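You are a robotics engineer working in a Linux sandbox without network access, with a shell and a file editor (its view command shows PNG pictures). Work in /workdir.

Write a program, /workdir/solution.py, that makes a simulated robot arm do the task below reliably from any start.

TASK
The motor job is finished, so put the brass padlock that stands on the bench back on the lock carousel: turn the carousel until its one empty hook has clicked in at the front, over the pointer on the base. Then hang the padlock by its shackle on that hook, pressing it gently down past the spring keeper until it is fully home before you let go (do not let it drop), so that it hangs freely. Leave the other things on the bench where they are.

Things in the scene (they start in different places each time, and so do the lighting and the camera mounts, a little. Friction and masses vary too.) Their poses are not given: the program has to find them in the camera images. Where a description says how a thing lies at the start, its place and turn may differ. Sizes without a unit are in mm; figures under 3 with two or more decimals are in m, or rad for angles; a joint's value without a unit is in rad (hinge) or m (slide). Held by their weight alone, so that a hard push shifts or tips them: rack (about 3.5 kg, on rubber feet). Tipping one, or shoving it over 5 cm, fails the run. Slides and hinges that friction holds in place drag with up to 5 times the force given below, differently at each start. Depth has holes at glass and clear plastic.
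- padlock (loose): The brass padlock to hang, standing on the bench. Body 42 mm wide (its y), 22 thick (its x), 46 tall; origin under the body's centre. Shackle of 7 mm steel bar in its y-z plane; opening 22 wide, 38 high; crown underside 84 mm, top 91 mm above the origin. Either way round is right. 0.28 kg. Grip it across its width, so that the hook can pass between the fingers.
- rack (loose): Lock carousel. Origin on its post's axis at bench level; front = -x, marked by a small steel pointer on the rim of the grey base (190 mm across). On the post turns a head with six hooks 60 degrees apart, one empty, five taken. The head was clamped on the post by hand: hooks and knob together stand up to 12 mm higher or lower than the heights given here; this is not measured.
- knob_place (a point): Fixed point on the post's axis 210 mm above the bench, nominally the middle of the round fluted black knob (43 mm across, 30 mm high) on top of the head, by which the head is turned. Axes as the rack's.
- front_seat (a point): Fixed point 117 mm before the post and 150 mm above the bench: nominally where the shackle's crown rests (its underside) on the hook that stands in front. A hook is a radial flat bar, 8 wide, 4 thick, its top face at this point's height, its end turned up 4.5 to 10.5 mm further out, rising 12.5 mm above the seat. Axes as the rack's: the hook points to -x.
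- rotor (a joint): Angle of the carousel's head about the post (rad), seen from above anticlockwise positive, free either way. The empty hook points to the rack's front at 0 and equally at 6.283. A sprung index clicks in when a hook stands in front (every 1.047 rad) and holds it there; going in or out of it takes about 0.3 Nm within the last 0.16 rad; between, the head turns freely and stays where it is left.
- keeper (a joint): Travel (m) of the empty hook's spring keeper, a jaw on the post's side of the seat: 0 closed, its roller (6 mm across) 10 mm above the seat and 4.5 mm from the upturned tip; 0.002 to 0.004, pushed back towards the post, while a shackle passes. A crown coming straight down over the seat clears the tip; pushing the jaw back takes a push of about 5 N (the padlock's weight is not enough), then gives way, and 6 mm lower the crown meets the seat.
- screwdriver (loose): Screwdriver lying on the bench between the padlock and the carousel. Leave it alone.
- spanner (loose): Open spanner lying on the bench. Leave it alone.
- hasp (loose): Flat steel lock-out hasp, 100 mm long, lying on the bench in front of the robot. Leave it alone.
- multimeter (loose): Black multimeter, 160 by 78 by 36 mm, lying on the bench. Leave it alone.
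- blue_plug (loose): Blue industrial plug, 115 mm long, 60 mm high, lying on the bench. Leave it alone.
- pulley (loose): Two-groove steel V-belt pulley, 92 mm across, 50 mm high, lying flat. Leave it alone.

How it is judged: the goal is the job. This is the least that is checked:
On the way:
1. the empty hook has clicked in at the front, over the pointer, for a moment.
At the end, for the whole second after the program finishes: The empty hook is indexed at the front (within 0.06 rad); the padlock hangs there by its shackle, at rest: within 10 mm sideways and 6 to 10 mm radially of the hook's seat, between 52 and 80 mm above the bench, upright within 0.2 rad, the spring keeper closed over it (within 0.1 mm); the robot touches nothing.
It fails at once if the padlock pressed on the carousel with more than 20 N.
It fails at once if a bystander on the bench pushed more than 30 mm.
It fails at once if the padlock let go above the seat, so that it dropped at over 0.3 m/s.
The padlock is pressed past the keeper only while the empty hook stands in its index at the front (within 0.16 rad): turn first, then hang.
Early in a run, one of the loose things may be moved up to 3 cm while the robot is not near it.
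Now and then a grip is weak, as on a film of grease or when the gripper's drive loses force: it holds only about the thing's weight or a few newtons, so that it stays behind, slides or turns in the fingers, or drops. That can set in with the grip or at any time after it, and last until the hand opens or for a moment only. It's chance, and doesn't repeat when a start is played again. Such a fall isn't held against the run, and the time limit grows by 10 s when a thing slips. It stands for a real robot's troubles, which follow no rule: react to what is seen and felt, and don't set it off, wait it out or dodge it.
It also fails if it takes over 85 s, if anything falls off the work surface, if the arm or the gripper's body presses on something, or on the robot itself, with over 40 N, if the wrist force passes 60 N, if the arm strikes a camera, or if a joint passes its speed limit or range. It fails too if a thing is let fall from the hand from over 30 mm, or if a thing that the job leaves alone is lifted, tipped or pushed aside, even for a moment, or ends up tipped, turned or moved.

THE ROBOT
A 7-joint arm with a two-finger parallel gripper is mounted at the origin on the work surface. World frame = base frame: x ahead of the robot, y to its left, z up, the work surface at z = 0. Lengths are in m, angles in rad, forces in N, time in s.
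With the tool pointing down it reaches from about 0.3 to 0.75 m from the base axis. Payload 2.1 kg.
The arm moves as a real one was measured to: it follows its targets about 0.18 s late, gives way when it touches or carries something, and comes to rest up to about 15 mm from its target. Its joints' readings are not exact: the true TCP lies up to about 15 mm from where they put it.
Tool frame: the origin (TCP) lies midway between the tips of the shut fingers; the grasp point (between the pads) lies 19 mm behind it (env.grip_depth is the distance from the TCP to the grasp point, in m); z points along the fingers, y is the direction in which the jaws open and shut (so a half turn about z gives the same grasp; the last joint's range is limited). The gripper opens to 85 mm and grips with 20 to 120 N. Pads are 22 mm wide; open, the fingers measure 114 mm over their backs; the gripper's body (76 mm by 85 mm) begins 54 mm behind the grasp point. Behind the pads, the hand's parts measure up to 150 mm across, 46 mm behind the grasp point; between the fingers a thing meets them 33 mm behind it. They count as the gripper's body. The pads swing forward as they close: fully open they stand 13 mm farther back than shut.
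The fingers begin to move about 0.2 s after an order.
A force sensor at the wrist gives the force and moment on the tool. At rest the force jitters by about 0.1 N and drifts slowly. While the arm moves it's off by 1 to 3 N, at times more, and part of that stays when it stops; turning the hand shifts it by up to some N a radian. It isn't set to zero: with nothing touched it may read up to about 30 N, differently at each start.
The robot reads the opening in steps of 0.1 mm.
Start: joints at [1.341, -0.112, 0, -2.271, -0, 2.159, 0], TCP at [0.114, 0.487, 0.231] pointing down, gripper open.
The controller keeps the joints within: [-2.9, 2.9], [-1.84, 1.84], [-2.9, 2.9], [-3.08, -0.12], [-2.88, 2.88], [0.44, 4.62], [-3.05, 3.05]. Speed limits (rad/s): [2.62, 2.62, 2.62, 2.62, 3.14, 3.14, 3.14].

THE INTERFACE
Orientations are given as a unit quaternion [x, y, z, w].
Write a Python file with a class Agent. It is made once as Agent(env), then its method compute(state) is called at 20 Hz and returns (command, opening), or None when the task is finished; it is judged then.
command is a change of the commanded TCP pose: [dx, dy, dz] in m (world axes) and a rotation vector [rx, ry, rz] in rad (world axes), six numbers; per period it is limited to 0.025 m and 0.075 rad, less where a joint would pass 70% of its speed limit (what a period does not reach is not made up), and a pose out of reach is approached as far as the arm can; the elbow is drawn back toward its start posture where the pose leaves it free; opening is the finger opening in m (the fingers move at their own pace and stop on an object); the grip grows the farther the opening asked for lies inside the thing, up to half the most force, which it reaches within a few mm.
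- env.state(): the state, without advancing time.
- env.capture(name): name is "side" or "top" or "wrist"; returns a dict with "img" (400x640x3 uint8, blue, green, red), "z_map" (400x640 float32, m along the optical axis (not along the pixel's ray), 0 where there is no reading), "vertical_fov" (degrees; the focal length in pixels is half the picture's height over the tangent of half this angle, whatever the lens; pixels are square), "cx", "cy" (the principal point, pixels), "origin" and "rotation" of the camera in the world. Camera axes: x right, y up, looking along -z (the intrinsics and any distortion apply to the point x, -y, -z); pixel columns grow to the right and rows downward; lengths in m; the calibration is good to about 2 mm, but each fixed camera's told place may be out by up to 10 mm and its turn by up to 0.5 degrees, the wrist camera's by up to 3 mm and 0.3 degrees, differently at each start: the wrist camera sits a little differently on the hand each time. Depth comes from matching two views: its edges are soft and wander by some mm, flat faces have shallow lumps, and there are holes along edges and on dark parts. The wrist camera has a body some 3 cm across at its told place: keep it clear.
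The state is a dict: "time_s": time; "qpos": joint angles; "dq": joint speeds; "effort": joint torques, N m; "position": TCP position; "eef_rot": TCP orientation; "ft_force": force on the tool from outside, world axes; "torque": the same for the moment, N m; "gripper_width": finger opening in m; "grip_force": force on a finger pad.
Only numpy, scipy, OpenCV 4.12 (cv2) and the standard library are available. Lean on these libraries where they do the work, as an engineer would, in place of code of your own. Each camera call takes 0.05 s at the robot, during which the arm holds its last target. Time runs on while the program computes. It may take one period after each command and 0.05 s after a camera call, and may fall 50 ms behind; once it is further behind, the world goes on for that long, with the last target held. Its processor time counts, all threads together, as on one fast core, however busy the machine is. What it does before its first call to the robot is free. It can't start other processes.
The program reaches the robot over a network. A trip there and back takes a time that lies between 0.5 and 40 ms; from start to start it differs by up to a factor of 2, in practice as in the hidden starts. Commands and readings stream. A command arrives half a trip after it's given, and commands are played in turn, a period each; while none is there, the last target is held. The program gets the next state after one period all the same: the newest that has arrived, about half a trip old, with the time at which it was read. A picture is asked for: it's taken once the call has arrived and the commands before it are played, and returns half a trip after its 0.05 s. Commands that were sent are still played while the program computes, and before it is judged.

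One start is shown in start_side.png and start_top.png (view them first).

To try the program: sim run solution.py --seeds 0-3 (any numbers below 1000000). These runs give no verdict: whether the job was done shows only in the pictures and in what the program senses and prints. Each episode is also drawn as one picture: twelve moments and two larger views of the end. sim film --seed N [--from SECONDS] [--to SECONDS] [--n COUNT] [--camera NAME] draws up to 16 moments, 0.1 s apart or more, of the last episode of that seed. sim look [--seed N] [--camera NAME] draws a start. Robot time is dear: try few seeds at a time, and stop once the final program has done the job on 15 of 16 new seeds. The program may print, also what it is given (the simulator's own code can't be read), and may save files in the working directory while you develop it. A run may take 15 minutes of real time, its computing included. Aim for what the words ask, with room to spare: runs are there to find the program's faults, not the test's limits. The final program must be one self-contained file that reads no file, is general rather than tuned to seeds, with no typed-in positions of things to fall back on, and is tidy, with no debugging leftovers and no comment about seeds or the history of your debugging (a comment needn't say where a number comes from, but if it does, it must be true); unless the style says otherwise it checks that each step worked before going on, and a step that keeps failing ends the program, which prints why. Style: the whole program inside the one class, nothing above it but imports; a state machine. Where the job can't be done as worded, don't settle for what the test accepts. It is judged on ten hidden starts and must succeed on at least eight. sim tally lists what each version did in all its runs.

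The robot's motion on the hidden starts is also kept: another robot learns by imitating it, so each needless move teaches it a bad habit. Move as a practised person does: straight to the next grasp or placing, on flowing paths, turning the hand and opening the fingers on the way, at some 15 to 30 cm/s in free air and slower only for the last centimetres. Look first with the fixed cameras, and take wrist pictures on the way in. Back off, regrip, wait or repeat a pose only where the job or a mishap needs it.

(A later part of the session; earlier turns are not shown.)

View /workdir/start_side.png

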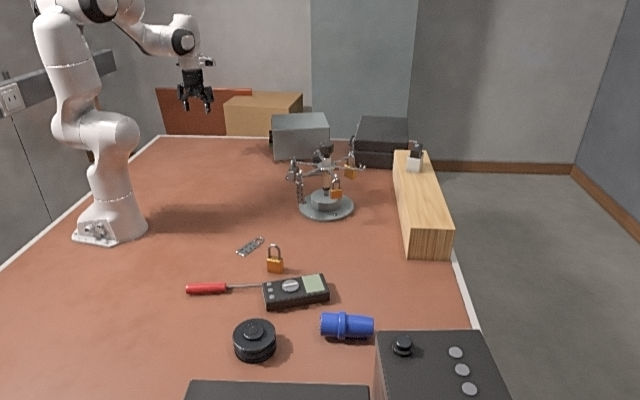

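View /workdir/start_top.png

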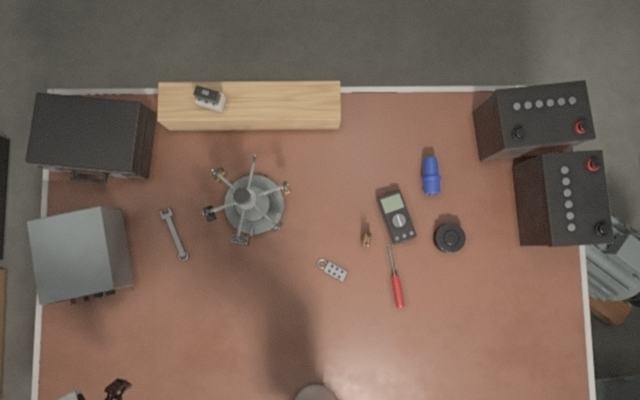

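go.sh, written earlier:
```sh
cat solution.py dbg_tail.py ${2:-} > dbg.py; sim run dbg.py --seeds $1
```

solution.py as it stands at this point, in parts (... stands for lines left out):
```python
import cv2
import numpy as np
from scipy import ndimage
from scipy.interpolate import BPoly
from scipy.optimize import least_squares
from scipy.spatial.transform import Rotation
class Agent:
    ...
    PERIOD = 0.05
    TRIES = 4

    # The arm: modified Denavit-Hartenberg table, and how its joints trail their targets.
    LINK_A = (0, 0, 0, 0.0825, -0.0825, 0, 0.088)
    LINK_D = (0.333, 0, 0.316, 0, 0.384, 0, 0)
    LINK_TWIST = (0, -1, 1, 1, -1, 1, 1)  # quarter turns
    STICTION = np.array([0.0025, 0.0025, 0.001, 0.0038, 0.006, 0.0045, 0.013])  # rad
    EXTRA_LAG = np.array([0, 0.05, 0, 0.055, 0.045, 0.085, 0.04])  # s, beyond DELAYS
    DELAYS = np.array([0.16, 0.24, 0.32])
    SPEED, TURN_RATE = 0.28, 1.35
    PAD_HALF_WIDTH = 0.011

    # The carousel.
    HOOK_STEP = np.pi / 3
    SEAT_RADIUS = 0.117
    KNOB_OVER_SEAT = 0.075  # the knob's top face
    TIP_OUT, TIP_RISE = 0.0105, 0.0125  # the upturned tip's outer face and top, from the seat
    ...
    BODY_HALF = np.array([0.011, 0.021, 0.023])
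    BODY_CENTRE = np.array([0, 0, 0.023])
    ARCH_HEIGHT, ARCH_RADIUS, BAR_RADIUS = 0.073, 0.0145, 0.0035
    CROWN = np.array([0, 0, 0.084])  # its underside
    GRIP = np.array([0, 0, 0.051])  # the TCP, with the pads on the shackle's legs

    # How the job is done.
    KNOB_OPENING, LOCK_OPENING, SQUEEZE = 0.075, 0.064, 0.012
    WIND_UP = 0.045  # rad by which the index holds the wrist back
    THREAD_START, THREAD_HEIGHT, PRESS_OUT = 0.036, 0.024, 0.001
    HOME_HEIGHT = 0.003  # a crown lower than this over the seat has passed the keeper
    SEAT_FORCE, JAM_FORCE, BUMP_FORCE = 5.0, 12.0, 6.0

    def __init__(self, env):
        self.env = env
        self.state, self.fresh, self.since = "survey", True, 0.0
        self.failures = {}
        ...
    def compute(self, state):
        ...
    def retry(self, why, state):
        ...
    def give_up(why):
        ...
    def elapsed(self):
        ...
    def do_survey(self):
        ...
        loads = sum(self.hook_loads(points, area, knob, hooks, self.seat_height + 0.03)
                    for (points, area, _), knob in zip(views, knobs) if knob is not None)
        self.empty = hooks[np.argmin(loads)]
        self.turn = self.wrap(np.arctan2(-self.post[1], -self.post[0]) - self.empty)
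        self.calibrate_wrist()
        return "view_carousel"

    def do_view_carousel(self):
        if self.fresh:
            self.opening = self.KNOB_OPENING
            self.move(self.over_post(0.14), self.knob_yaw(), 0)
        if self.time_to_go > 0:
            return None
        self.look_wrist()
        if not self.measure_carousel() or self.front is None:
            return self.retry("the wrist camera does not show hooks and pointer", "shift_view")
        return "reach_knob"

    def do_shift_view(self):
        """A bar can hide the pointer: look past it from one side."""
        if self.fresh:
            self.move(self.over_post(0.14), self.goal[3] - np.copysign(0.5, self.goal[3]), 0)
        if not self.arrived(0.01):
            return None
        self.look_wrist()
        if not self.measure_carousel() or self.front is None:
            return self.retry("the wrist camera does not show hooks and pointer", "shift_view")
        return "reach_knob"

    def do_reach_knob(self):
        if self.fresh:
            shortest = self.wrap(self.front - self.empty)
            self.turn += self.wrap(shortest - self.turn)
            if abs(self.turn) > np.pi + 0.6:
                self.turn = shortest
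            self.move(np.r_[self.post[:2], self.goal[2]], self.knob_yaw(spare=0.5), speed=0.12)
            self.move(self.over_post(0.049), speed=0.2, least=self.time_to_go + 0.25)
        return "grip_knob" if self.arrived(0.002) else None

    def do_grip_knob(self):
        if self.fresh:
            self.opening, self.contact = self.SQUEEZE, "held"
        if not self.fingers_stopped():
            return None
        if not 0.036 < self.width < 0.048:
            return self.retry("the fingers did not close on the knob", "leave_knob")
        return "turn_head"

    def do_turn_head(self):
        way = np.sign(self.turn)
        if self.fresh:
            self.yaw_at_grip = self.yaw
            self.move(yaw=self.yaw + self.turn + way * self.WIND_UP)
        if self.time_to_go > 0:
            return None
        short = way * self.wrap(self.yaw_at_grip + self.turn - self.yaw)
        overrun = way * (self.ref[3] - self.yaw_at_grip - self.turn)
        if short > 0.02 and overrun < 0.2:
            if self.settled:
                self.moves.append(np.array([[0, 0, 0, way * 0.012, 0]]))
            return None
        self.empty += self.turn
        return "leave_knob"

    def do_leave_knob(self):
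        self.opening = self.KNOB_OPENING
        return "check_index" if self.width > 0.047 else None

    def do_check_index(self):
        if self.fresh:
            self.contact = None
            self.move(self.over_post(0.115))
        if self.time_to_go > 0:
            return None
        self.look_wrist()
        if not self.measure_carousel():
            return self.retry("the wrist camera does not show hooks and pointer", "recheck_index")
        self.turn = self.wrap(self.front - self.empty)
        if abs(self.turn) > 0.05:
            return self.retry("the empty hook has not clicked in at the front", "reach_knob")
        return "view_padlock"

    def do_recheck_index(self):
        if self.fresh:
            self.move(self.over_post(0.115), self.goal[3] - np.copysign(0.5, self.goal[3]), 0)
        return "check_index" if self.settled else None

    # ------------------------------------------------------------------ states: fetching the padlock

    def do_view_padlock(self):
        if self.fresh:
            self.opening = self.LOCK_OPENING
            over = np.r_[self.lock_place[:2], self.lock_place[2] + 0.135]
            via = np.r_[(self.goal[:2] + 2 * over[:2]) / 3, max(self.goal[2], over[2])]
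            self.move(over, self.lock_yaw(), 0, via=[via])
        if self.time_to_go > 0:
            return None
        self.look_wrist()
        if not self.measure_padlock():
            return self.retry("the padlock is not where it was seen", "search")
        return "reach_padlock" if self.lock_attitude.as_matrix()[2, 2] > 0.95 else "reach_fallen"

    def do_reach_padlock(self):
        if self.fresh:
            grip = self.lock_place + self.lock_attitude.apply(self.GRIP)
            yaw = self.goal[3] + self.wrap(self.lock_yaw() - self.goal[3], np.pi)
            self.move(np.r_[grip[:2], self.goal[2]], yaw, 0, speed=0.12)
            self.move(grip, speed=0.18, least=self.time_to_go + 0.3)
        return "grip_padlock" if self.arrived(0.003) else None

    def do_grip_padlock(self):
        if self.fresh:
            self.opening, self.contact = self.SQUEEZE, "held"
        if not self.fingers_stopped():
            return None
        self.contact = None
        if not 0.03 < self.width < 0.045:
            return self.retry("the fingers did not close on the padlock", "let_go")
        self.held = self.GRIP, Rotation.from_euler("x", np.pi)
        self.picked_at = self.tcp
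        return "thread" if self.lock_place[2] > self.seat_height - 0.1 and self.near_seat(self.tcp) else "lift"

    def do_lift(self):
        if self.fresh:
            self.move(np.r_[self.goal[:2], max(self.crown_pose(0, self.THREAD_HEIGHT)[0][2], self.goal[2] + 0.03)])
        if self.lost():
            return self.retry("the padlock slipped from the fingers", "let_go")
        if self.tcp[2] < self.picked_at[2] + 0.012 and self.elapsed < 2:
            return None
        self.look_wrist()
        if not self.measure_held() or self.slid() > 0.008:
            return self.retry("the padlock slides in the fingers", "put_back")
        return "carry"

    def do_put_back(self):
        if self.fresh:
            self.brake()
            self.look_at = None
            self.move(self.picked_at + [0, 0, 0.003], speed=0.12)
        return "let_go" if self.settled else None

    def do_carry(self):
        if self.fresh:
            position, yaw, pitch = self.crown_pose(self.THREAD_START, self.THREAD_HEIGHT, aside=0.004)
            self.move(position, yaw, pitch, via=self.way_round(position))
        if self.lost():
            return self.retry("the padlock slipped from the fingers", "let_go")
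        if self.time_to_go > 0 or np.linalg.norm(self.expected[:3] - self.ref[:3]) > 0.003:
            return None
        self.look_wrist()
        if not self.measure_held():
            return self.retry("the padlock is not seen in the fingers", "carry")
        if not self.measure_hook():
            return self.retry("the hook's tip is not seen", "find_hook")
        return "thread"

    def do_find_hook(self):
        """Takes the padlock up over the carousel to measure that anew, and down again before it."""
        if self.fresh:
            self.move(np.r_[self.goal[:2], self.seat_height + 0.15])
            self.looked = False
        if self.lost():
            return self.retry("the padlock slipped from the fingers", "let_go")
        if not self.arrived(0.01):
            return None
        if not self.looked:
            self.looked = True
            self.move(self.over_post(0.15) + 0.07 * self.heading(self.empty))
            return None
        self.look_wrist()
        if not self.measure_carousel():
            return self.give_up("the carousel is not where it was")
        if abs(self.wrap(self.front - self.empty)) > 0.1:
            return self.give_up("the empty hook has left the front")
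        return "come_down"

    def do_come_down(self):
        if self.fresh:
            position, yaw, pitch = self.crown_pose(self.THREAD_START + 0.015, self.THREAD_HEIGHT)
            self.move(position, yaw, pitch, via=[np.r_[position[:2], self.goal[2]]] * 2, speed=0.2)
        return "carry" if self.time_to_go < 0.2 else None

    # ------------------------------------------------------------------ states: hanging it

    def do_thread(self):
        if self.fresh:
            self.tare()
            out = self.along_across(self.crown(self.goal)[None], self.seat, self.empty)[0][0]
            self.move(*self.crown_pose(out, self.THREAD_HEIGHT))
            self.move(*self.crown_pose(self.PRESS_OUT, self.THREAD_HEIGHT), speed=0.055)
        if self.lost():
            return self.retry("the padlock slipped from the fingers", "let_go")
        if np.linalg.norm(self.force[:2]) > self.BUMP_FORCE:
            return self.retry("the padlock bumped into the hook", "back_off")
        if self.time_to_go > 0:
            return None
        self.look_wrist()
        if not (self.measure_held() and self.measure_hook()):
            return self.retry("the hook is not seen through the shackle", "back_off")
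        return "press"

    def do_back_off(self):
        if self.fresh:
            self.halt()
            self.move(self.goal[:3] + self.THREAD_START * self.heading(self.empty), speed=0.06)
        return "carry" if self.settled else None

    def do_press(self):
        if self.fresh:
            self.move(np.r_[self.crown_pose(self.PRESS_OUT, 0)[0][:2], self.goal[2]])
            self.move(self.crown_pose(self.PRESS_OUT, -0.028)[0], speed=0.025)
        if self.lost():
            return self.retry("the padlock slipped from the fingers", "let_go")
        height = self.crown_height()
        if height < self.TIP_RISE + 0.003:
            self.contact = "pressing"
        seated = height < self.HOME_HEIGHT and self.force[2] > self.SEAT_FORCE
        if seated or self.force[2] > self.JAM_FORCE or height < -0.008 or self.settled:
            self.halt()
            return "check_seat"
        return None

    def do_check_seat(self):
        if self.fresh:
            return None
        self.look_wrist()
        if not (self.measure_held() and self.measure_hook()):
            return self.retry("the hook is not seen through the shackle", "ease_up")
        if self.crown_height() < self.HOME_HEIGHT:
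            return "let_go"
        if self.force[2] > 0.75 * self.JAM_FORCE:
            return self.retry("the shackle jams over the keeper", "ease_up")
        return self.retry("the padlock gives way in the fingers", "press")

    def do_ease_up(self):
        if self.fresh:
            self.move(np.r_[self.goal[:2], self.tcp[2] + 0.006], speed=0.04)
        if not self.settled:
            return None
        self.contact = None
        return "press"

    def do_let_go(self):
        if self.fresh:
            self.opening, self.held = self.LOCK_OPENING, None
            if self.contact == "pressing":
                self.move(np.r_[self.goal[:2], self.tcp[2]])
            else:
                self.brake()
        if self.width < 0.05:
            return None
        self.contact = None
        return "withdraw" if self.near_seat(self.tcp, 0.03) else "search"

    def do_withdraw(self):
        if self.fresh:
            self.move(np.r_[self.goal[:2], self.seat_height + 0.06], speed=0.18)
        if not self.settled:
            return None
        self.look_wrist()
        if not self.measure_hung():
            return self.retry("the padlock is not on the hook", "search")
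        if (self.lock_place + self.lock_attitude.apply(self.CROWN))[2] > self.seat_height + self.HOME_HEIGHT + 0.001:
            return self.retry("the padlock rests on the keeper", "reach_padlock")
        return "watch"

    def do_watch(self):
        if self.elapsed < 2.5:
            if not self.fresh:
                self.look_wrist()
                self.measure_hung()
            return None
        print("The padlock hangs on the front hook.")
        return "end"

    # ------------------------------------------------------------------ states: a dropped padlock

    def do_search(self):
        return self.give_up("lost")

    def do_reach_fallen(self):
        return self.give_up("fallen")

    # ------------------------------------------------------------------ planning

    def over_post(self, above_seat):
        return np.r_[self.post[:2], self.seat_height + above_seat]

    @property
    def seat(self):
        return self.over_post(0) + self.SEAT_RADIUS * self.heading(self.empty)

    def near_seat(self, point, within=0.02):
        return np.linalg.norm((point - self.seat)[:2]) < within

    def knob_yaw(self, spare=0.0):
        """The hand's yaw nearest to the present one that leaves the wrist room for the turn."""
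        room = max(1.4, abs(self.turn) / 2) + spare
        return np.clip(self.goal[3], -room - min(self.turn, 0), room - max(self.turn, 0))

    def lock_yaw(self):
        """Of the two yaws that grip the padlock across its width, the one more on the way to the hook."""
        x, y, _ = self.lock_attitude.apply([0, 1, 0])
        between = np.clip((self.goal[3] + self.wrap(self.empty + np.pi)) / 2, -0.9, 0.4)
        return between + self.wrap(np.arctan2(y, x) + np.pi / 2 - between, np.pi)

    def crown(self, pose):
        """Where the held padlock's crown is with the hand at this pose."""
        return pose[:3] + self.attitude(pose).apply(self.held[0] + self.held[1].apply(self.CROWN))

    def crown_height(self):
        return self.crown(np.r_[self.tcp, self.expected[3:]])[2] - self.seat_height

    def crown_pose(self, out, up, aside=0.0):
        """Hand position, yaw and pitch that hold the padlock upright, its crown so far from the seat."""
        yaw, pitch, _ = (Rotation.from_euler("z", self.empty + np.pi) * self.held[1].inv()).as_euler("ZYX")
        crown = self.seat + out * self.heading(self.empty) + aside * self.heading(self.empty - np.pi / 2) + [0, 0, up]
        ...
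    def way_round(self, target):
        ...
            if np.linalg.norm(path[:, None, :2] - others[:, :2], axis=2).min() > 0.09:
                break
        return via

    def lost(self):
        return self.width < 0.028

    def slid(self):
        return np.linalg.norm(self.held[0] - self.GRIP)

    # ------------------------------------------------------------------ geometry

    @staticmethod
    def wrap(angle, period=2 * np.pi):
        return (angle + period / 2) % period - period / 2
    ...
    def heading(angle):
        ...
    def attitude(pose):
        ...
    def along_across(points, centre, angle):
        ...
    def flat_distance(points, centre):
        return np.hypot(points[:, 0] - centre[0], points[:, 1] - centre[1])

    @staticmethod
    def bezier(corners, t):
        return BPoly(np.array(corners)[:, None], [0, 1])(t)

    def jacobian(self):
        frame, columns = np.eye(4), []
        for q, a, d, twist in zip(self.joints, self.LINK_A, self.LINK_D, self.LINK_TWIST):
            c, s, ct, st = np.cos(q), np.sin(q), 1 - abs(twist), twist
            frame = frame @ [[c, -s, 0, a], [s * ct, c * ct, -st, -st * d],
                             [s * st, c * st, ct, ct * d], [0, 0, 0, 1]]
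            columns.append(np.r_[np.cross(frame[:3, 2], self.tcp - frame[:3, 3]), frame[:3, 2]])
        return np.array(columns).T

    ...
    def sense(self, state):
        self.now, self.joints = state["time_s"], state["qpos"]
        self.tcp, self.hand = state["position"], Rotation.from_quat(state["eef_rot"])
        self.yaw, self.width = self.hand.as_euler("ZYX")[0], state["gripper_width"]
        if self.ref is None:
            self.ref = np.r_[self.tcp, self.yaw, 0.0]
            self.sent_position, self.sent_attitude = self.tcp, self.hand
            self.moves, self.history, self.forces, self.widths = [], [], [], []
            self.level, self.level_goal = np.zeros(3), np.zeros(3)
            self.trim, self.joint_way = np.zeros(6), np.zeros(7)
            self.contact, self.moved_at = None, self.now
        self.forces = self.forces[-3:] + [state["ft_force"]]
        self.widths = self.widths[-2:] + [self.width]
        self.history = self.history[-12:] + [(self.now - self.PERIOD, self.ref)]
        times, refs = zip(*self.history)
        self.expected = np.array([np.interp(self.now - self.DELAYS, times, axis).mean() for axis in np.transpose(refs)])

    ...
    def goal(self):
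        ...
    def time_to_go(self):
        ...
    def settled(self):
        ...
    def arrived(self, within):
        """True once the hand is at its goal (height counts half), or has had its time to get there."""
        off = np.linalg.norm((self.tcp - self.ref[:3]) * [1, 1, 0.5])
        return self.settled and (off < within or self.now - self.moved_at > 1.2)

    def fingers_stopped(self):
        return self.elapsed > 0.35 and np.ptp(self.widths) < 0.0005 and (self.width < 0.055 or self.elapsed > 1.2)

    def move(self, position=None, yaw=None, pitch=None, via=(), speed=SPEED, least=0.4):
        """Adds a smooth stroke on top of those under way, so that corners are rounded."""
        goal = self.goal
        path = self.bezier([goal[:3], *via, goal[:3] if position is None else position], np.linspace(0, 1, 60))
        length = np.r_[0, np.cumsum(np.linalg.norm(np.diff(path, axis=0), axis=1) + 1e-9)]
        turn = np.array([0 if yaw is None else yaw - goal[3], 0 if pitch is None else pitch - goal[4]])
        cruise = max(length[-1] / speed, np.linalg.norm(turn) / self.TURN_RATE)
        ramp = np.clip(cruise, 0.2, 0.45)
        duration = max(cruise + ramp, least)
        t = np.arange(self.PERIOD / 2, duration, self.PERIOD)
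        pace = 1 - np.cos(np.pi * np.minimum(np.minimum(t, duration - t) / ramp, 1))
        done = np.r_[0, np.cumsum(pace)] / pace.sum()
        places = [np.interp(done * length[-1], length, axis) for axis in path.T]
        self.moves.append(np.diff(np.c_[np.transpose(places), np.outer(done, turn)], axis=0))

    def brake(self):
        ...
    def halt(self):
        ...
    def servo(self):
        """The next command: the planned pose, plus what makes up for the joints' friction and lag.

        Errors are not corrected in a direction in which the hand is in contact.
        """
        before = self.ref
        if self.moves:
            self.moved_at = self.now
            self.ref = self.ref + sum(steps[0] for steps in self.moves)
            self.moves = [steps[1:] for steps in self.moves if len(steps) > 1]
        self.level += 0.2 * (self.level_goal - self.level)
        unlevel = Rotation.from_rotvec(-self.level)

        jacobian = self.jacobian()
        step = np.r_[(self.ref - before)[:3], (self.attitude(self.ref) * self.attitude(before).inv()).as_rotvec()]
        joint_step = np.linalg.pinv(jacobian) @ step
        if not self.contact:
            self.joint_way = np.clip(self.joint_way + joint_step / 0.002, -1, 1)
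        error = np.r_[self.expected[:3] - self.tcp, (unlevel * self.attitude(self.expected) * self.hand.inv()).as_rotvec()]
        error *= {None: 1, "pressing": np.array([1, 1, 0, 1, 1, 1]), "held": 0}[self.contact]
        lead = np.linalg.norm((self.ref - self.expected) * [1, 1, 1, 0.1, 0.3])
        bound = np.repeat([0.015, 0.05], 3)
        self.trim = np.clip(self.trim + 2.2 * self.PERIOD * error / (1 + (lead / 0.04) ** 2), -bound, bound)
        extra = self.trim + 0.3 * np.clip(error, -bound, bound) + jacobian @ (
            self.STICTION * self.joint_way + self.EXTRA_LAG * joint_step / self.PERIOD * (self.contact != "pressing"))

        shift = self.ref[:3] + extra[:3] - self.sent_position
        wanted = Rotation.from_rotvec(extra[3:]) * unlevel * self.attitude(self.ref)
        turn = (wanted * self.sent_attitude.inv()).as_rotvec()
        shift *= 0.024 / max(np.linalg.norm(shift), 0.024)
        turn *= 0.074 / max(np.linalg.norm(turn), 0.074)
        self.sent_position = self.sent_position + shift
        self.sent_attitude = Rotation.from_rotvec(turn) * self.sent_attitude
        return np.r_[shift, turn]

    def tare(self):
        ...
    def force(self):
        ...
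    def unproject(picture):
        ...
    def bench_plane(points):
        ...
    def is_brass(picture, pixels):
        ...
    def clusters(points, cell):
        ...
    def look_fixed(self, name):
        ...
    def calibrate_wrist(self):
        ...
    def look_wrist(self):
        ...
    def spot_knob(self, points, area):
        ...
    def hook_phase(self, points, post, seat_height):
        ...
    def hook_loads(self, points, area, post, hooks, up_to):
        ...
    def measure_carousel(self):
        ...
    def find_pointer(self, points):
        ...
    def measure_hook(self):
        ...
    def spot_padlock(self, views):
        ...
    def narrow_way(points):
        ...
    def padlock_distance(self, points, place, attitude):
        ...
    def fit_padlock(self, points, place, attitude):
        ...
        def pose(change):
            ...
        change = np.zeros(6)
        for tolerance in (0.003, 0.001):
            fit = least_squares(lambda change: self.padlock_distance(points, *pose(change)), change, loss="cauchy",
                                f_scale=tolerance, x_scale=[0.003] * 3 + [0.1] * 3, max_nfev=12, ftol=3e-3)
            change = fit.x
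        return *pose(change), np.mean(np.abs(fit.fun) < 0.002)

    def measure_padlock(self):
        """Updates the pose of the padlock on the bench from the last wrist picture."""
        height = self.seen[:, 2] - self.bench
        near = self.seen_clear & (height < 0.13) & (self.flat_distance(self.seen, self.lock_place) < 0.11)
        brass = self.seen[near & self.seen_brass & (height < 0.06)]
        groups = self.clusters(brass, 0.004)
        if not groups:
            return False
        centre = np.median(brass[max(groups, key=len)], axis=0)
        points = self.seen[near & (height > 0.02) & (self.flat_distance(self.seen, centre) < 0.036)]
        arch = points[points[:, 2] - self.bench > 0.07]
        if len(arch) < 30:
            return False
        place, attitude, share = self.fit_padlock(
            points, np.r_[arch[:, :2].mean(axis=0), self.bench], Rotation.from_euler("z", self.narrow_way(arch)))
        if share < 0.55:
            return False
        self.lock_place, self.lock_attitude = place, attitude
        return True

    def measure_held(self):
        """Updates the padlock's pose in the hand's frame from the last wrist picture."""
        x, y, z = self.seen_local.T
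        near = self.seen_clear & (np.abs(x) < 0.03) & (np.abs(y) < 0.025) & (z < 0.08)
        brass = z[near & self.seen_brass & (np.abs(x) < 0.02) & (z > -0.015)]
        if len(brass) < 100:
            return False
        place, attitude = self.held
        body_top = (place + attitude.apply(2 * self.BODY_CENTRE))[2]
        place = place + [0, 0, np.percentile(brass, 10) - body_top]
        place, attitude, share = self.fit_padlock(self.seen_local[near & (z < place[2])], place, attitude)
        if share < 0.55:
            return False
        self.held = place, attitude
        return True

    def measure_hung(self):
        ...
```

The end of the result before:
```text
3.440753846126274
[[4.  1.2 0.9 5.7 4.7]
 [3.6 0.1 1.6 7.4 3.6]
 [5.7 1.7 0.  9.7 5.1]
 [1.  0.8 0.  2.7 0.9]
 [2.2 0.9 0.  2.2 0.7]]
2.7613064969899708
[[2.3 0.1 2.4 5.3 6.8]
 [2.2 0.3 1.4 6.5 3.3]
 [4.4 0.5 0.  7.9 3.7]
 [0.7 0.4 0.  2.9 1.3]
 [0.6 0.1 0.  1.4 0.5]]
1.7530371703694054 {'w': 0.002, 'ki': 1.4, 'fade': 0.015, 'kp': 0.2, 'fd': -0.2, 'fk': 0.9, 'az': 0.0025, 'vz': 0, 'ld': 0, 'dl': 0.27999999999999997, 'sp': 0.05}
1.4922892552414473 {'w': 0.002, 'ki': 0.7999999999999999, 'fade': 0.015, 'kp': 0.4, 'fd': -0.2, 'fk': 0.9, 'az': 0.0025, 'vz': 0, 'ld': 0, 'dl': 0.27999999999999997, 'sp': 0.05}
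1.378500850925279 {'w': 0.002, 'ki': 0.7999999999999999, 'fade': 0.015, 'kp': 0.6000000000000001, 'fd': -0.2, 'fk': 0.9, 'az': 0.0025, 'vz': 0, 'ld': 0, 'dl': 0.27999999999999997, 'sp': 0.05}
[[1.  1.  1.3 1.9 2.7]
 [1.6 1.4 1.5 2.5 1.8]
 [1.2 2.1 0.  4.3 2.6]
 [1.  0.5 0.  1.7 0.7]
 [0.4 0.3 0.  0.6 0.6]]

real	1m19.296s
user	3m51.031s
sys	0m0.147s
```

```bash
cd /workdir; python3 - <<'E'
s=open('solution.py').read()
def rep(a,b):
    global s
    assert s.count(a)==1,(s.count(a),a)
    s=s.replace(a,b)
def sect(a,b,new):
    global s
    i=s.index(a);j=s.index(b,i);s=s[:i]+new+s[j:]
sect("    STICTION =","    SPEED,",'''    FLANGE = 0.173  # behind the TCP
    FRICTION = np.array([0.4, 0.6, 0.4, 0.95, 0.95, 0.33, 0.55])  # N m
    JOINT_STIFFNESS = np.diag([40, 30, 50, 25, 35, 25, 10])
    FLANGE_STIFFNESS = np.diag([500, 500, 500, 30, 30, 30])
    DELAYS = np.array([0.23, 0.28, 0.33])  # the hand is at the mean of its targets of so long ago
''')
rep("    def jacobian(self):\n",'    def jacobian(self, point):\n')
rep("self.tcp - frame[:3, 3]","point - frame[:3, 3]")
rep("speed=SPEED, least=0.4)","speed=SPEED, least=0.5)")
rep('''        ramp = np.clip(cruise, 0.2, 0.45)
        duration = max(cruise + ramp, least)
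''','''        duration = max(cruise + np.clip(cruise, 0.25, 0.6), least)
        ramp = min(0.6, duration / 2)
''')
sect("        jacobian = self.jacobian()","        shift = self.ref",'''        jacobian, at_flange = self.jacobian(self.tcp), self.jacobian(self.tcp - self.hand.apply([0, 0, self.FLANGE]))
        stiffness = self.JOINT_STIFFNESS + at_flange.T @ self.FLANGE_STIFFNESS @ at_flange
        step = np.r_[(self.ref - before)[:3], (self.attitude(self.ref) * self.attitude(before).inv()).as_rotvec()]
        if not self.contact:
            self.joint_way = np.clip(self.joint_way + np.linalg.pinv(jacobian) @ step / 0.002, -1, 1)
            bound = np.repeat([0.015, 0.05], 3)
            twist = (unlevel * self.attitude(self.expected) * self.hand.inv()).as_rotvec()
            error = np.clip(np.r_[self.expected[:3] - self.tcp, twist], -bound, bound)
            lead = np.linalg.norm((self.ref - self.expected) * [1, 1, 1, 0.1, 0.3])
            self.trim = np.clip(self.trim + 1.1 * self.PERIOD * error / (1 + (lead / 0.015) ** 2), -bound, bound)
            self.extra = self.trim + 0.5 * error + jacobian @ np.linalg.solve(stiffness, self.FRICTION * self.joint_way)

''')
rep("self.ref[:3] + extra[:3]","self.ref[:3] + self.extra[:3]")
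rep("from_rotvec(extra[3:])","from_rotvec(self.extra[3:])")
rep("friction and lag.\n\n        Errors are not corrected in a direction in which the hand is in contact.","friction.\n\n        That correction is frozen while the hand is in contact, so that the arm gives way.")
rep("self.contact, self.moved_at = None, self.now","self.contact, self.moved_at = False, self.now")

sect("    def do_view_carousel","    # ------------------------------------------------------------------ planning",'''    def do_view_carousel(self):
        if self.fresh:
            self.opening = self.KNOB_OPENING
            self.move(self.over_post(0.14), self.knob_yaw(), 0)
        return "read_carousel" if self.time_to_go < 0.3 else None

    def do_read_carousel(self):
        self.look_wrist()
        if not self.measure_carousel() or self.front is None:
            return self.retry("the wrist camera does not show hooks and pointer", "shift_view")
        shortest = self.wrap(self.front - self.empty)
        self.turn += self.wrap(shortest - self.turn)
        if abs(self.turn) > np.pi + 0.6:
            self.turn = shortest
        return "view_padlock" if abs(self.turn) < self.INDEXED else "reach_knob"

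    def do_shift_view(self):
        """A bar can hide the pointer: look past it, from over the knob and with the hand turned."""
        if self.fresh:
            self.contact = False
            self.move(self.over_post(0.14), self.goal[3] - np.copysign(0.45, self.goal[3]), 0)
        return "read_carousel" if self.time_to_go == 0 else None

    def do_reach_knob(self):
        if self.fresh:
            self.move(np.r_[self.post[:2], self.goal[2]], self.knob_yaw(spare=0.5), speed=0.12)
            self.move(self.over_post(0.049), speed=0.2, least=self.time_to_go + 0.35)
        return "grip_knob" if self.arrived(0.003) else None

    def do_grip_knob(self):
        self.opening = self.SQUEEZE
        self.contact = self.width < 0.06
        if not self.fingers_stopped():
            return None
        if not 0.036 < self.width < 0.048:
            return self.retry("the fingers did not close on the knob", "leave_knob")
        return "turn_head"

    def do_turn_head(self):
        """Turns until the hand itself, not just its target, has gone the whole way."""
        way = np.sign(self.turn)
        if self.fresh:
            self.end_yaw = self.yaw + self.turn
            self.empty += self.turn
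            self.move(yaw=self.end_yaw + way * self.WIND_UP)
        if self.time_to_go > 0:
            return None
        if way * (self.end_yaw - self.yaw) < 0.025 or way * (self.ref[3] - self.end_yaw) > 0.2:
            return "leave_knob"
        if self.settled:
            self.move(yaw=self.goal[3] + way * 0.03, least=0)
        return None

    def do_leave_knob(self):
        self.opening = self.KNOB_OPENING
        if self.width < 0.06:
            return None
        self.contact = False
        self.look_wrist()
        if not self.measure_carousel():
            return self.retry("the wrist camera does not show the turned carousel", "shift_view")
        self.turn = self.wrap(self.front - self.empty)
        if abs(self.turn) > self.INDEXED:
            return self.retry("the empty hook has not clicked in at the front", "reach_knob")
        return "rise"

    def do_rise(self):
        if self.fresh:
            self.move(self.over_post(0.11))
        return "view_padlock" if self.time_to_go < 0.25 else None

    # ------------------------------------------------------------------ states: fetching the padlock

    def do_view_padlock(self):
        if self.fresh:
            over = np.r_[self.lock_place[:2], self.lock_place[2] + 0.14]
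            via = np.r_[(self.goal[:2] + 2 * over[:2]) / 3, max(self.goal[2], over[2])]
            self.move(over, self.lock_yaw(), 0, via=[via])
        if self.elapsed > 0.6:
            self.opening = self.LOCK_OPENING
        if self.time_to_go >= 0.3:
            return None
        self.look_wrist()
        if not self.measure_padlock():
            return self.retry("the padlock is not where it was seen", "search")
        return "reach_padlock" if self.lock_stands() else "reach_fallen"

    def do_reach_padlock(self):
        if self.fresh:
            self.opening = self.LOCK_OPENING
            grip = self.lock_place + self.lock_attitude.apply(self.GRIP)
            yaw = self.goal[3] + self.wrap(self.lock_yaw() - self.goal[3], np.pi)
            self.move(np.r_[grip[:2], self.goal[2]], yaw, 0, speed=0.12)
            self.move(grip, speed=0.18, least=self.time_to_go + 0.4)
        return "grip_padlock" if self.arrived(0.004) else None

    def do_grip_padlock(self):
        self.opening = self.SQUEEZE
        if not self.fingers_stopped():
            return None
        if not 0.03 < self.width < 0.045:
            return self.retry("the fingers did not close on the padlock", "let_go")
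        self.held = self.GRIP, Rotation.from_euler("x", np.pi)
        self.picked_at = self.tcp
        return "check_thread" if self.near_seat(self.tcp) else "lift"

    def do_lift(self):
        if self.fresh:
            height = max(self.crown_pose(0, self.THREAD_HEIGHT)[0][2], self.goal[2] + 0.03)
            self.move(np.r_[self.goal[:2], height], speed=0.22)
        if self.time_to_go >= 0.3:
            return None
        self.look_wrist()
        if self.lost() or not self.measure_held() or np.linalg.norm(self.held[0] - self.GRIP) > 0.008:
            return self.retry("the padlock did not come up with the hand", "put_back")
        return "carry"

    def do_put_back(self):
        if self.fresh:
            self.brake()
            self.move(self.picked_at + [0, 0, self.held[0][2] - self.GRIP[2]], speed=0.12)
        return "let_go" if self.settled or self.lost() else None

    def do_carry(self):
        """Brings the padlock before the hook, a little to the side from which the camera sees the tip."""
        if self.fresh:
            position, yaw, pitch = self.crown_pose(self.THREAD_START, self.THREAD_HEIGHT, aside=0.004)
            self.move(position, yaw, pitch, via=self.way_round(position))
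        if self.lost():
            return self.retry("the padlock slipped from the fingers", "let_go")
        if self.time_to_go > 0 or np.linalg.norm(self.expected[:3] - self.ref[:3]) > 0.004:
            return None
        self.look_wrist()
        if not self.measure_held():
            return self.retry("the padlock is not seen in the fingers", "carry")
        if not self.measure_hook():
            return self.retry("the hook's tip is not seen", "review_carousel")
        return "thread"

    def do_review_carousel(self):
        """Takes the padlock up over the carousel, to measure that anew."""
        if self.fresh:
            over = self.over_post(0.15) + 0.06 * self.heading(self.empty)
            self.move(over, via=[np.r_[self.goal[:2], over[2] + 0.02]] * 2, speed=0.2)
        if self.lost():
            return self.retry("the padlock slipped from the fingers", "let_go")
        if not self.settled:
            return None
        self.look_wrist()
        if not self.measure_carousel():
            return self.give_up("the carousel is not where it was")
        if abs(self.wrap(self.front - self.empty)) > 2 * self.INDEXED:
            return self.give_up("the empty hook has left the front")
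        return "come_down"

    def do_come_down(self):
        if self.fresh:
            position, yaw, pitch = self.crown_pose(self.THREAD_START + 0.01, self.THREAD_HEIGHT)
            self.move(position, yaw, pitch, via=[np.r_[position[:2], self.goal[2] + 0.02]] * 2, speed=0.2)
        return "carry" if self.time_to_go < 0.2 else None

    # ------------------------------------------------------------------ states: hanging it

    def do_thread(self):
        if self.fresh:
            self.tare()
            out = self.along_across(self.crown(self.goal)[None], self.seat, self.empty)[0][0]
            self.move(*self.crown_pose(out, self.THREAD_HEIGHT))
            self.move(*self.crown_pose(self.PRESS_OUT, self.THREAD_HEIGHT), speed=0.06)
        if self.lost():
            return self.retry("the padlock slipped from the fingers", "let_go")
        if np.linalg.norm(self.force[:2]) > self.BUMP_FORCE:
            return self.retry("the padlock bumped into the hook", "back_off")
        return "check_thread" if self.time_to_go < 0.1 else None

    def do_check_thread(self):
        self.look_wrist()
        if not (self.measure_held() and self.measure_hook()):
            return self.retry("the hook is not seen through the shackle", "back_off")
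        return "lower"

    def do_back_off(self):
        if self.fresh:
            self.halt()
            self.move(self.goal[:3] + 0.025 * self.heading(self.empty), speed=0.06)
        return "carry" if self.settled else None

    def do_lower(self):
        if self.fresh:
            self.move(np.r_[self.crown_pose(self.PRESS_OUT, 0)[0][:2], self.goal[2]])
            self.move(self.crown_pose(self.PRESS_OUT, -0.03)[0], speed=0.028)
        if self.crown_height() < self.TIP_RISE + 0.003:
            return "press"
        if self.elapsed < 0.4:
            self.tare()
        if self.force[2] > self.JAM_FORCE or self.settled:
            return self.retry("the padlock is stopped above the keeper", "ease_up")
        return None

    def do_press(self):
        """Presses the crown past the keeper onto the seat, keeping it against the tip, clear of the roller."""
        if self.fresh:
            self.contact = True
            self.move(self.goal[:3] + self.LEAN_ON_TIP * self.heading(self.empty), least=0.6)
        if self.lost():
            return self.retry("the padlock slipped from the fingers", "let_go")
        height = self.crown_height()
        seated = height < self.HOME_HEIGHT and self.force[2] > self.SEAT_FORCE
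        if seated or self.force[2] > self.JAM_FORCE or height < -0.008 or self.settled:
            self.halt()
            return "check_seat"
        return None

    def do_check_seat(self):
        if self.fresh:
            return None
        self.look_wrist()
        if self.lost():
            return self.retry("the padlock slipped from the fingers", "let_go")
        if not (self.measure_held() and self.measure_hook()):
            return self.retry("the hook is not seen through the shackle", "ease_up")
        if self.crown_height() < self.HOME_HEIGHT:
            return "let_go"
        if self.force[2] > 0.75 * self.JAM_FORCE:
            return self.retry("the shackle jams over the keeper", "ease_up")
        return self.retry("the padlock gives way in the fingers", "press_on")

    def do_press_on(self):
        self.move(self.goal[:3] - [0, 0, 0.035], speed=0.025)
        self.move(self.goal[:3] - self.LEAN_ON_TIP * self.heading(self.empty), least=0.6)
        return "press"

    def do_ease_up(self):
        if self.fresh:
            self.halt()
            self.move(np.r_[self.goal[:2], self.tcp[2] + 0.005], speed=0.04)
        if not self.settled:
            return None
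        self.contact = False
        return "check_thread"

    def do_let_go(self):
        if self.fresh:
            self.opening, self.held = self.LOCK_OPENING, None
            if self.contact:
                self.move(np.r_[self.goal[:2], self.tcp[2]])
            else:
                self.brake()
        if self.width < 0.045:
            return None
        self.contact = False
        return "withdraw" if self.near_seat(self.tcp) else "find_dropped"

    def do_withdraw(self):
        if self.fresh:
            self.move(np.r_[self.goal[:2], self.seat_height + 0.06], speed=0.2)
        if not self.settled:
            return None
        self.look_wrist()
        if not self.measure_hung():
            return self.retry("the padlock is not on the hook", "find_dropped")
        if (self.lock_place + self.lock_attitude.apply(self.CROWN))[2] > self.seat_height + self.HOME_HEIGHT:
            return self.retry("the padlock rests on the keeper", "reach_padlock")
        return "watch"

    def do_watch(self):
        """Ends once two pictures in a row show the padlock in the same place."""
        if self.fresh:
            return None
        before = self.lock_place
        self.look_wrist()
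        if self.measure_hung() and np.linalg.norm(self.lock_place - before) < 0.002:
            print("The padlock hangs on the front hook.")
            return "end"
        return self.give_up("the padlock does not come to rest") if self.elapsed > 8 else None

    # ------------------------------------------------------------------ states: a dropped padlock

    def do_find_dropped(self):
        if self.fresh:
            self.lock_place = self.tcp * [1, 1, 0]
            self.move(np.r_[self.goal[:2], max(self.goal[2], 0.17)], pitch=0)
        if not self.settled:
            return None
        self.look_wrist()
        if not self.measure_padlock(within=0.2):
            return "search"
        near = self.flat_distance(self.lock_place[None], self.tcp)[0] < 0.03
        return "reach_padlock" if near and self.lock_stands() else "view_padlock"

    def do_search(self):
        """Takes the arm up and back, out of the fixed cameras' way."""
        if self.fresh:
            back = self.goal[:2] * 0.32 / np.linalg.norm(self.goal[:2])
            self.move(np.r_[back, 0.3], via=[np.r_[self.goal[:2], 0.3]])
        if not self.settled:
            return None
        if not self.spot_padlock([self.look_fixed("top"), self.look_fixed("side")]):
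            return self.retry("the fixed cameras do not show the padlock", "search")
        return "view_padlock"

    def do_reach_fallen(self):
        return self.give_up("fallen")

''')
rep("    THREAD_START, THREAD_HEIGHT, PRESS_OUT = 0.036, 0.024, 0.001\n","    INDEXED = 0.05  # rad between hook and pointer\n    THREAD_START, THREAD_HEIGHT = 0.036, 0.024  # the crown, out from the seat and above it\n    PRESS_OUT, LEAN_ON_TIP = 0.001, 0.003\n")
rep('''    def slid(self):
        return np.linalg.norm(self.held[0] - self.GRIP)
''','''    def lock_stands(self):
        return self.lock_attitude.apply([0, 0, 1])[2] > 0.93
''')
sect("    def measure_padlock","    def measure_held",'''    def measure_padlock(self, within=0.11):
        """Updates the pose of the padlock on the bench, standing or fallen, from the last wrist picture."""
        height = self.seen[:, 2] - self.bench
        near = self.seen_clear & (height < 0.135) & (self.flat_distance(self.seen, self.lock_place) < within)
        near &= (height < 0.05) | (self.flat_distance(self.seen, self.post) > 0.14)
        brass = self.seen[near & self.seen_brass]
        groups = [group for group in self.clusters(brass, 0.004)
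                  if len(group) > 40 and np.ptp(brass[group], axis=0).max() < 0.09]
        if not groups:
            return False
        brass = brass[max(groups, key=len)]
        centre, top = np.median(brass, axis=0), np.percentile(brass[:, 2], 70)
        distance = self.flat_distance(self.seen, centre)

        points = self.seen[near & (distance < 0.036) & (height > 0.02)]
        arch = points[points[:, 2] - self.bench > 0.07]
        if len(arch) > 30:
            foot = np.r_[arch[:, :2].mean(axis=0), np.percentile(arch[:, 2], 95) - 0.09]
            place, attitude, share = self.fit_padlock(points, foot, Rotation.from_euler("z", self.narrow_way(arch)))
            if share > 0.55:
                self.lock_place, self.lock_attitude = place, attitude
                return True

        points, fits = self.seen[near & (distance < 0.08)], []
        for angle in np.arange(8) * np.pi / 4:
            for roll, half in ((0, self.BODY_HALF[0]), (np.pi / 2, self.BODY_HALF[1])):
                attitude = Rotation.from_euler("ZYZ", [angle, np.pi / 2, roll])
                foot = np.r_[centre[:2], top - half] - attitude.apply(self.BODY_CENTRE)
                if foot[2] > self.bench:
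                    fits.append(self.fit_padlock(points, foot, attitude))
        if not fits:
            return False
        place, attitude, _ = max(fits, key=lambda fit: fit[2])
        on = points[np.abs(self.padlock_distance(points, place, attitude)) < 0.002]
        on_shackle = attitude.inv().apply(on - place)[:, 2] > self.GRIP[2]
        if on_shackle.sum() < 40 or np.median(np.abs(self.padlock_distance(brass, place, attitude))) > 0.002:
            return False
        self.lock_place, self.lock_attitude = place, attitude
        return True

''')
open('solution.py','w').write(s)
E
bash go.sh 6-11 > o.txt; cat o.txt
```

```text
seed 6: ran (20.85 s)
  peaks (forces smoothed over 0.04 s; joint_speed as a share of its limit): {'wrist_N': 11.76, 'joint_speed': 0.44}
  printed:
     0.0 survey spot_padlock True [ 0.4942 -0.2079  0.    ] [-3.1002  0.      0.    ]
     3.0 read_carousel measure_carousel True [0.6132 0.02  ] 0.1614 None 0.5472
    Trying again: the wrist camera does not show hooks and pointer
     3.8 read_carousel measure_carousel True [0.613  0.0187] 0.1614 3.0891 0.547
     8.4 leave_knob measure_carousel True [0.6144 0.0181] 0.1615 3.0691 3.1103
     10.5 view_padlock measure_padlock True [ 0.4848 -0.2207  0.0095] [-3.1279  0.0031  0.0049]
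     12.9 lift measure_held True [ 1.6519 -0.5045 50.3409] [ 0.0141 -0.     -0.0008] 0.0337
     14.5 carry measure_held True [ 1.7696 -0.6198 50.2356] [ 0.0126  0.0018 -0.006 ] 0.0337
     14.5 carry measure_hook True [498.4312  27.2623 170.5662] [43.0651  4.5099 26.8335]
     15.8 check_thread measure_held True [ 1.6534  0.6623 50.2801] [-0.0017  0.0005 -0.0033] 0.0337
     15.8 check_thread measure_hook True [498.5545  26.3861 171.0217] [ 4.8755  0.6362 22.4534]
     17.7 check_seat measure_held True [ 2.0582  0.6606 54.9426] [-0.0073  0.0082 -0.0263] 0.0333
     17.7 check_seat measure_hook True [498.3166  26.8272 170.8069] [-2.147   0.4361 -1.1401]
     19.2 withdraw measure_hung True [ 2.0884 -1.6752  0.2443] [ 3.1325 -0.0194 -0.006 ]
     19.3 watch measure_hung True [ 1.9997 -1.7717  0.1723] [ 3.1222  0.0115 -0.0045]
     19.4 watch measure_hung True [ 1.7339 -1.8583  0.1943] [3.1278 0.0194 0.0016]
    The padlock hangs on the front hook.
    ID 6.187 view_carousel 0.0 | shift_view 3.0 | reach_knob 3.8 | grip_knob 4.9 | turn_head 5.5 | leave_knob 8.0 | rise 8.4 | view_padlock 8.8 | reach_padlock 10.5 | grip_padlock 11.6 | lift 12.2 | carry 12.9 | thread 14.5 | lower 15.8 | press 16.7 | check_seat 17.7 | let_go 17.7 | withdraw 18.1 | watch 19.2 | end 19.4
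seed 7: ran (20.32 s)
  peaks (forces smoothed over 0.04 s; joint_speed as a share of its limit): {'wrist_N': 7.87, 'joint_speed': 0.42}
  printed:
     0.0 survey spot_padlock True [ 0.3808 -0.2907  0.    ] [-1.0151  0.      0.    ]
     2.9 read_carousel measure_carousel True [0.6822 0.1082] 0.1456 3.004 1.5649
     7.1 leave_knob measure_carousel True [0.6832 0.1062] 0.1456 2.989 3.021
     9.7 view_padlock measure_padlock True [ 0.3828 -0.2954  0.0062] [-0.9549  0.0037  0.0017]
     12.0 lift measure_held True [ 2.4353 -0.3357 49.0277] [0.01   0.0017 0.0015] 0.0338
     14.4 carry measure_held True [ 2.4968  0.7654 49.1656] [-0.0071  0.002  -0.0039] 0.0338
     14.4 carry measure_hook True [568.9413 126.5667 152.3682] [40.9428  4.3291 24.8529]
     15.6 check_thread measure_held True [ 2.3865 -0.5044 49.1837] [0.0158 0.0018 0.0005] 0.0338
     15.6 check_thread measure_hook True [568.7424 125.4496 153.1113] [ 2.7792  5.4088 22.082 ]
     17.2 check_seat measure_held True [ 2.6636 -0.1933 49.0015] [ 0.008   0.0063 -0.0019] 0.0338
     17.2 check_seat measure_hook True [568.7487 126.1309 152.929 ] [ 0.9287  1.2061 -0.9886]
     18.8 withdraw measure_hung True [-1.3412 -1.6683 -0.5492] [3.0224 0.0005 0.0089]
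     18.9 watch measure_hung True [-1.1426 -1.6213 -0.5657] [ 3.0227 -0.0046  0.0091]
    The padlock hangs on the front hook.
    ID 3.327 view_carousel 0.0 | reach_knob 2.9 | grip_knob 4.1 | turn_head 4.7 | leave_knob 6.7 | rise 7.1 | view_padlock 7.5 | reach_padlock 9.7 | grip_padlock 10.9 | lift 11.4 | carry 12.0 | thread 14.4 | lower 15.6 | press 16.6 | check_seat 17.2 | let_go 17.2 | withdraw 17.7 | watch 18.8 | end 18.9
seed 8: ran (20.82 s)
  peaks (forces smoothed over 0.04 s; joint_speed as a share of its limit): {'wrist_N': 6.63, 'joint_speed': 0.45}
  printed:
     0.0 survey spot_padlock True [ 0.4046 -0.1845  0.    ] [-1.7602  0.      0.    ]
     2.7 read_carousel measure_carousel True [0.6005 0.1623] 0.1593 -2.954 -0.3145
     7.7 leave_knob measure_carousel True [0.6012 0.1638] 0.1594 -2.944 -2.9727
     10.0 view_padlock measure_padlock True [ 0.4275 -0.1815  0.0059] [-1.6678  0.0031 -0.0085]
     12.7 lift measure_held True [ 1.3892  0.7189 50.639 ] [-0.0076  0.0042 -0.0044] 0.0338
     14.8 carry measure_held True [ 1.169   0.9956 50.4506] [-0.0104 -0.0001 -0.0047] 0.0338
     14.8 carry measure_hook True [485.8985 147.8438 166.0417] [38.8859  5.1931 24.6137]
     16.0 check_thread measure_held True [ 1.2416 -0.1573 50.3919] [ 0.0088  0.002  -0.0071] 0.0338
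     16.0 check_thread measure_hook True [486.2514 147.0063 166.2449] [ 4.5448  3.241  23.3064]
     17.7 check_seat measure_held True [ 1.2952  0.9738 50.4495] [-0.0144  0.0025 -0.0034] 0.0338
     17.7 check_seat measure_hook True [486.0541 147.3827 165.985 ] [ 0.4206  0.2573 -0.7007]
     19.3 withdraw measure_hung True [-0.9088 -2.1931 -0.4895] [-2.9893  0.0025 -0.0084]
     19.4 watch measure_hung True [-1.035  -1.6863 -0.3351] [-2.9847  0.0081  0.0096]
    The padlock hangs on the front hook.
    ID 0.253 view_carousel 0.0 | reach_knob 2.7 | grip_knob 3.8 | turn_head 4.4 | leave_knob 7.3 | rise 7.7 | view_padlock 8.1 | reach_padlock 10.0 | grip_padlock 11.4 | lift 12.0 | carry 12.7 | thread 14.8 | lower 16.0 | press 17.0 | check_seat 17.7 | let_go 17.7 | withdraw 18.2 | watch 19.3 | end 19.4
seed 9: ran (19.61 s)
  peaks (forces smoothed over 0.04 s; joint_speed as a share of its limit): {'wrist_N': 6.28, 'joint_speed': 0.51}
  printed:
     0.0 survey spot_padlock True [ 0.5409 -0.1833  0.    ] [-1.2872  0.      0.    ]
     2.4 read_carousel measure_carousel True [0.5547 0.2377] 0.1553 None 2.0832
    Trying again: the wrist camera does not show hooks and pointer
     3.1 read_carousel measure_carousel True [0.5546 0.2361] 0.1552 -2.954 2.0825
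     6.8 leave_knob measure_carousel True [0.5557 0.236 ] 0.1553 -2.964 -2.9354
     9.2 view_padlock measure_padlock True [ 0.5267 -0.1765  0.0075] [-1.4111 -0.0039 -0.0017]
     11.4 lift measure_held True [-0.5077 -0.3343 49.9775] [-0.0018 -0.0022  0.0138] 0.0338
     13.7 carry measure_held True [-0.3646 -0.8509 50.19  ] [0.0098 0.0048 0.0169] 0.0338
     13.7 carry measure_hook True [440.5474 218.363  162.108 ] [40.5484  6.413  26.7092]
     14.9 check_thread measure_held True [-0.4684 -1.0341 50.1874] [0.0124 0.0022 0.0079] 0.0338
     14.9 check_thread measure_hook True [441.0534 217.372  162.6796] [ 4.1385  1.4445 22.32  ]
     16.5 check_seat measure_held True [-0.3439 -0.6804 50.0223] [0.0012 0.006  0.0086] 0.0338
     16.5 check_seat measure_hook True [441.0694 217.7881 162.4339] [ 0.8958 -0.0598 -0.6933]
     18.1 withdraw measure_hung True [-0.4518 -1.4866 -0.0276] [-2.931  -0.0102  0.0025]
     18.2 watch measure_hung True [-0.4226 -1.4129 -0.0694] [-2.9294 -0.0068  0.0049]
    The padlock hangs on the front hook.
    ID 6.179 view_carousel 0.0 | shift_view 2.4 | reach_knob 3.1 | grip_knob 4.2 | turn_head 4.8 | leave_knob 6.4 | rise 6.8 | view_padlock 7.2 | reach_padlock 9.2 | grip_padlock 10.3 | lift 10.8 | carry 11.4 | thread 13.7 | lower 14.9 | press 15.8 | check_seat 16.5 | let_go 16.5 | withdraw 17.0 | watch 18.1 | end 18.2
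seed 10: ran (22.67 s)
  peaks (forces smoothed over 0.04 s; joint_speed as a share of its limit): {'wrist_N': 14.15, 'joint_speed': 0.46}
  printed:
     0.0 survey spot_padlock True [ 0.6172 -0.1555  0.    ] [2.7167 0.     0.    ]
     2.7 read_carousel measure_carousel True [0.5788 0.1127] 0.1501 2.949 -1.863
     6.8 leave_knob measure_carousel True [0.5721 0.1241] 0.1501 2.7989 2.945
    Trying again: the empty hook has not clicked in at the front
     9.4 leave_knob measure_carousel True [0.5725 0.1248] 0.1502 2.7989 2.7758
     11.3 view_padlock measure_padlock True [ 0.6301 -0.1684  0.0064] [ 2.9458 -0.005  -0.0008]
     13.8 lift measure_held True [ 1.5257  0.2655 50.7805] [-0.007   0.0025 -0.0003] 0.0338
     16.7 carry measure_held True [ 1.5831  0.4522 50.7281] [-0.0061  0.0025  0.0037] 0.0338
     16.7 carry measure_hook True [465.7574 171.3025 155.5352] [36.7308  6.589  20.8524]
     17.9 check_thread measure_held True [ 1.5562  0.4793 50.8036] [-0.0026  0.0037 -0.0002] 0.0338
     17.9 check_thread measure_hook True [465.6909 170.4632 155.8677] [ 3.7794  2.4977 25.279 ]
     19.6 check_seat measure_held True [ 1.7612  0.1    50.5507] [ 0.0001  0.0063 -0.0004] 0.0338
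     19.6 check_seat measure_hook True [465.7153 171.2102 155.4807] [ 0.9756  0.2793 -0.4821]
     21.1 withdraw measure_hung True [-1.186  -1.4055  0.5458] [2.7751 0.001  0.0008]
     21.3 watch measure_hung True [-1.2247 -1.5832  0.5179] [ 2.7742 -0.0005 -0.0038]
    The padlock hangs on the front hook.
    ID 4.008 view_carousel 0.0 | reach_knob 2.7 | grip_knob 3.8 | turn_head 4.4 | leave_knob 6.4 | reach_knob 6.8 | grip_knob 7.8 | turn_head 8.4 | leave_knob 9.0 | rise 9.4 | view_padlock 9.8 | reach_padlock 11.3 | grip_padlock 12.6 | lift 13.2 | carry 13.8 | thread 16.7 | lower 17.9 | press 18.9 | check_seat 19.5 | let_go 19.6 | withdraw 20.0 | watch 21.1 | end 21.3
seed 11: ran (21.03 s)
  peaks (forces smoothed over 0.04 s; joint_speed as a share of its limit): {'wrist_N': 7.09, 'joint_speed': 0.41}
  printed:
     0.0 survey spot_padlock True [ 0.3463 -0.3902  0.    ] [-0.977  0.     0.   ]
     2.4 read_carousel measure_carousel True [0.5886 0.2573] 0.1411 2.879 1.6932
     6.1 leave_knob measure_carousel True [0.5894 0.2561] 0.1413 2.874 2.8829
     9.3 view_padlock measure_padlock True [ 0.3665 -0.4227  0.0058] [-1.0082 -0.0088 -0.0022]
     11.8 lift measure_held True [ 3.4373  1.2969 51.5246] [-0.0182  0.0008 -0.014 ] 0.0338
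     15.2 carry measure_held True [ 3.547   0.2753 51.5227] [-0.0037  0.0015 -0.0154] 0.0338
     15.2 carry measure_hook True [478.0148 291.8582 147.4371] [38.835   8.1745 23.7113]
     16.3 check_thread measure_held True [ 3.5197  0.6832 51.4558] [-0.0049  0.002  -0.0076] 0.0338
     16.3 check_thread measure_hook True [477.9681 291.4849 147.9842] [ 5.6725  5.2736 23.9146]
     18.0 check_seat measure_held True [ 3.7305  2.5365 51.2863] [-0.0359  0.0045 -0.0142] 0.0338
     18.0 check_seat measure_hook True [478.3028 292.7203 147.7494] [ 0.6033  0.3174 -0.4457]
     19.5 withdraw measure_hung True [-1.0558 -0.9245  0.3772] [2.8828 0.0041 0.0215]
     19.6 watch measure_hung True [-1.1444 -1.5606  0.484 ] [ 2.8708  0.005  -0.0036]
    The padlock hangs on the front hook.
    ID 9.288 view_carousel 0.0 | reach_knob 2.4 | grip_knob 3.5 | turn_head 4.1 | leave_knob 5.7 | rise 6.1 | view_padlock 6.5 | reach_padlock 9.3 | grip_padlock 10.7 | lift 11.3 | carry 11.8 | thread 15.2 | lower 16.3 | press 17.3 | check_seat 17.9 | let_go 18.0 | withdraw 18.4 | watch 19.5 | end 19.6
seed 6 drawn, picture: /workdir/pics/film_22_6.png
seed 7 drawn, picture: /workdir/pics/film_22_7.png
seed 8 drawn, picture: /workdir/pics/film_22_8.png
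seed 9 drawn, picture: /workdir/pics/film_22_9.png
seed 10 drawn, picture: /workdir/pics/film_22_10.png
seed 11 drawn, picture: /workdir/pics/film_22_11.png
6 run
```

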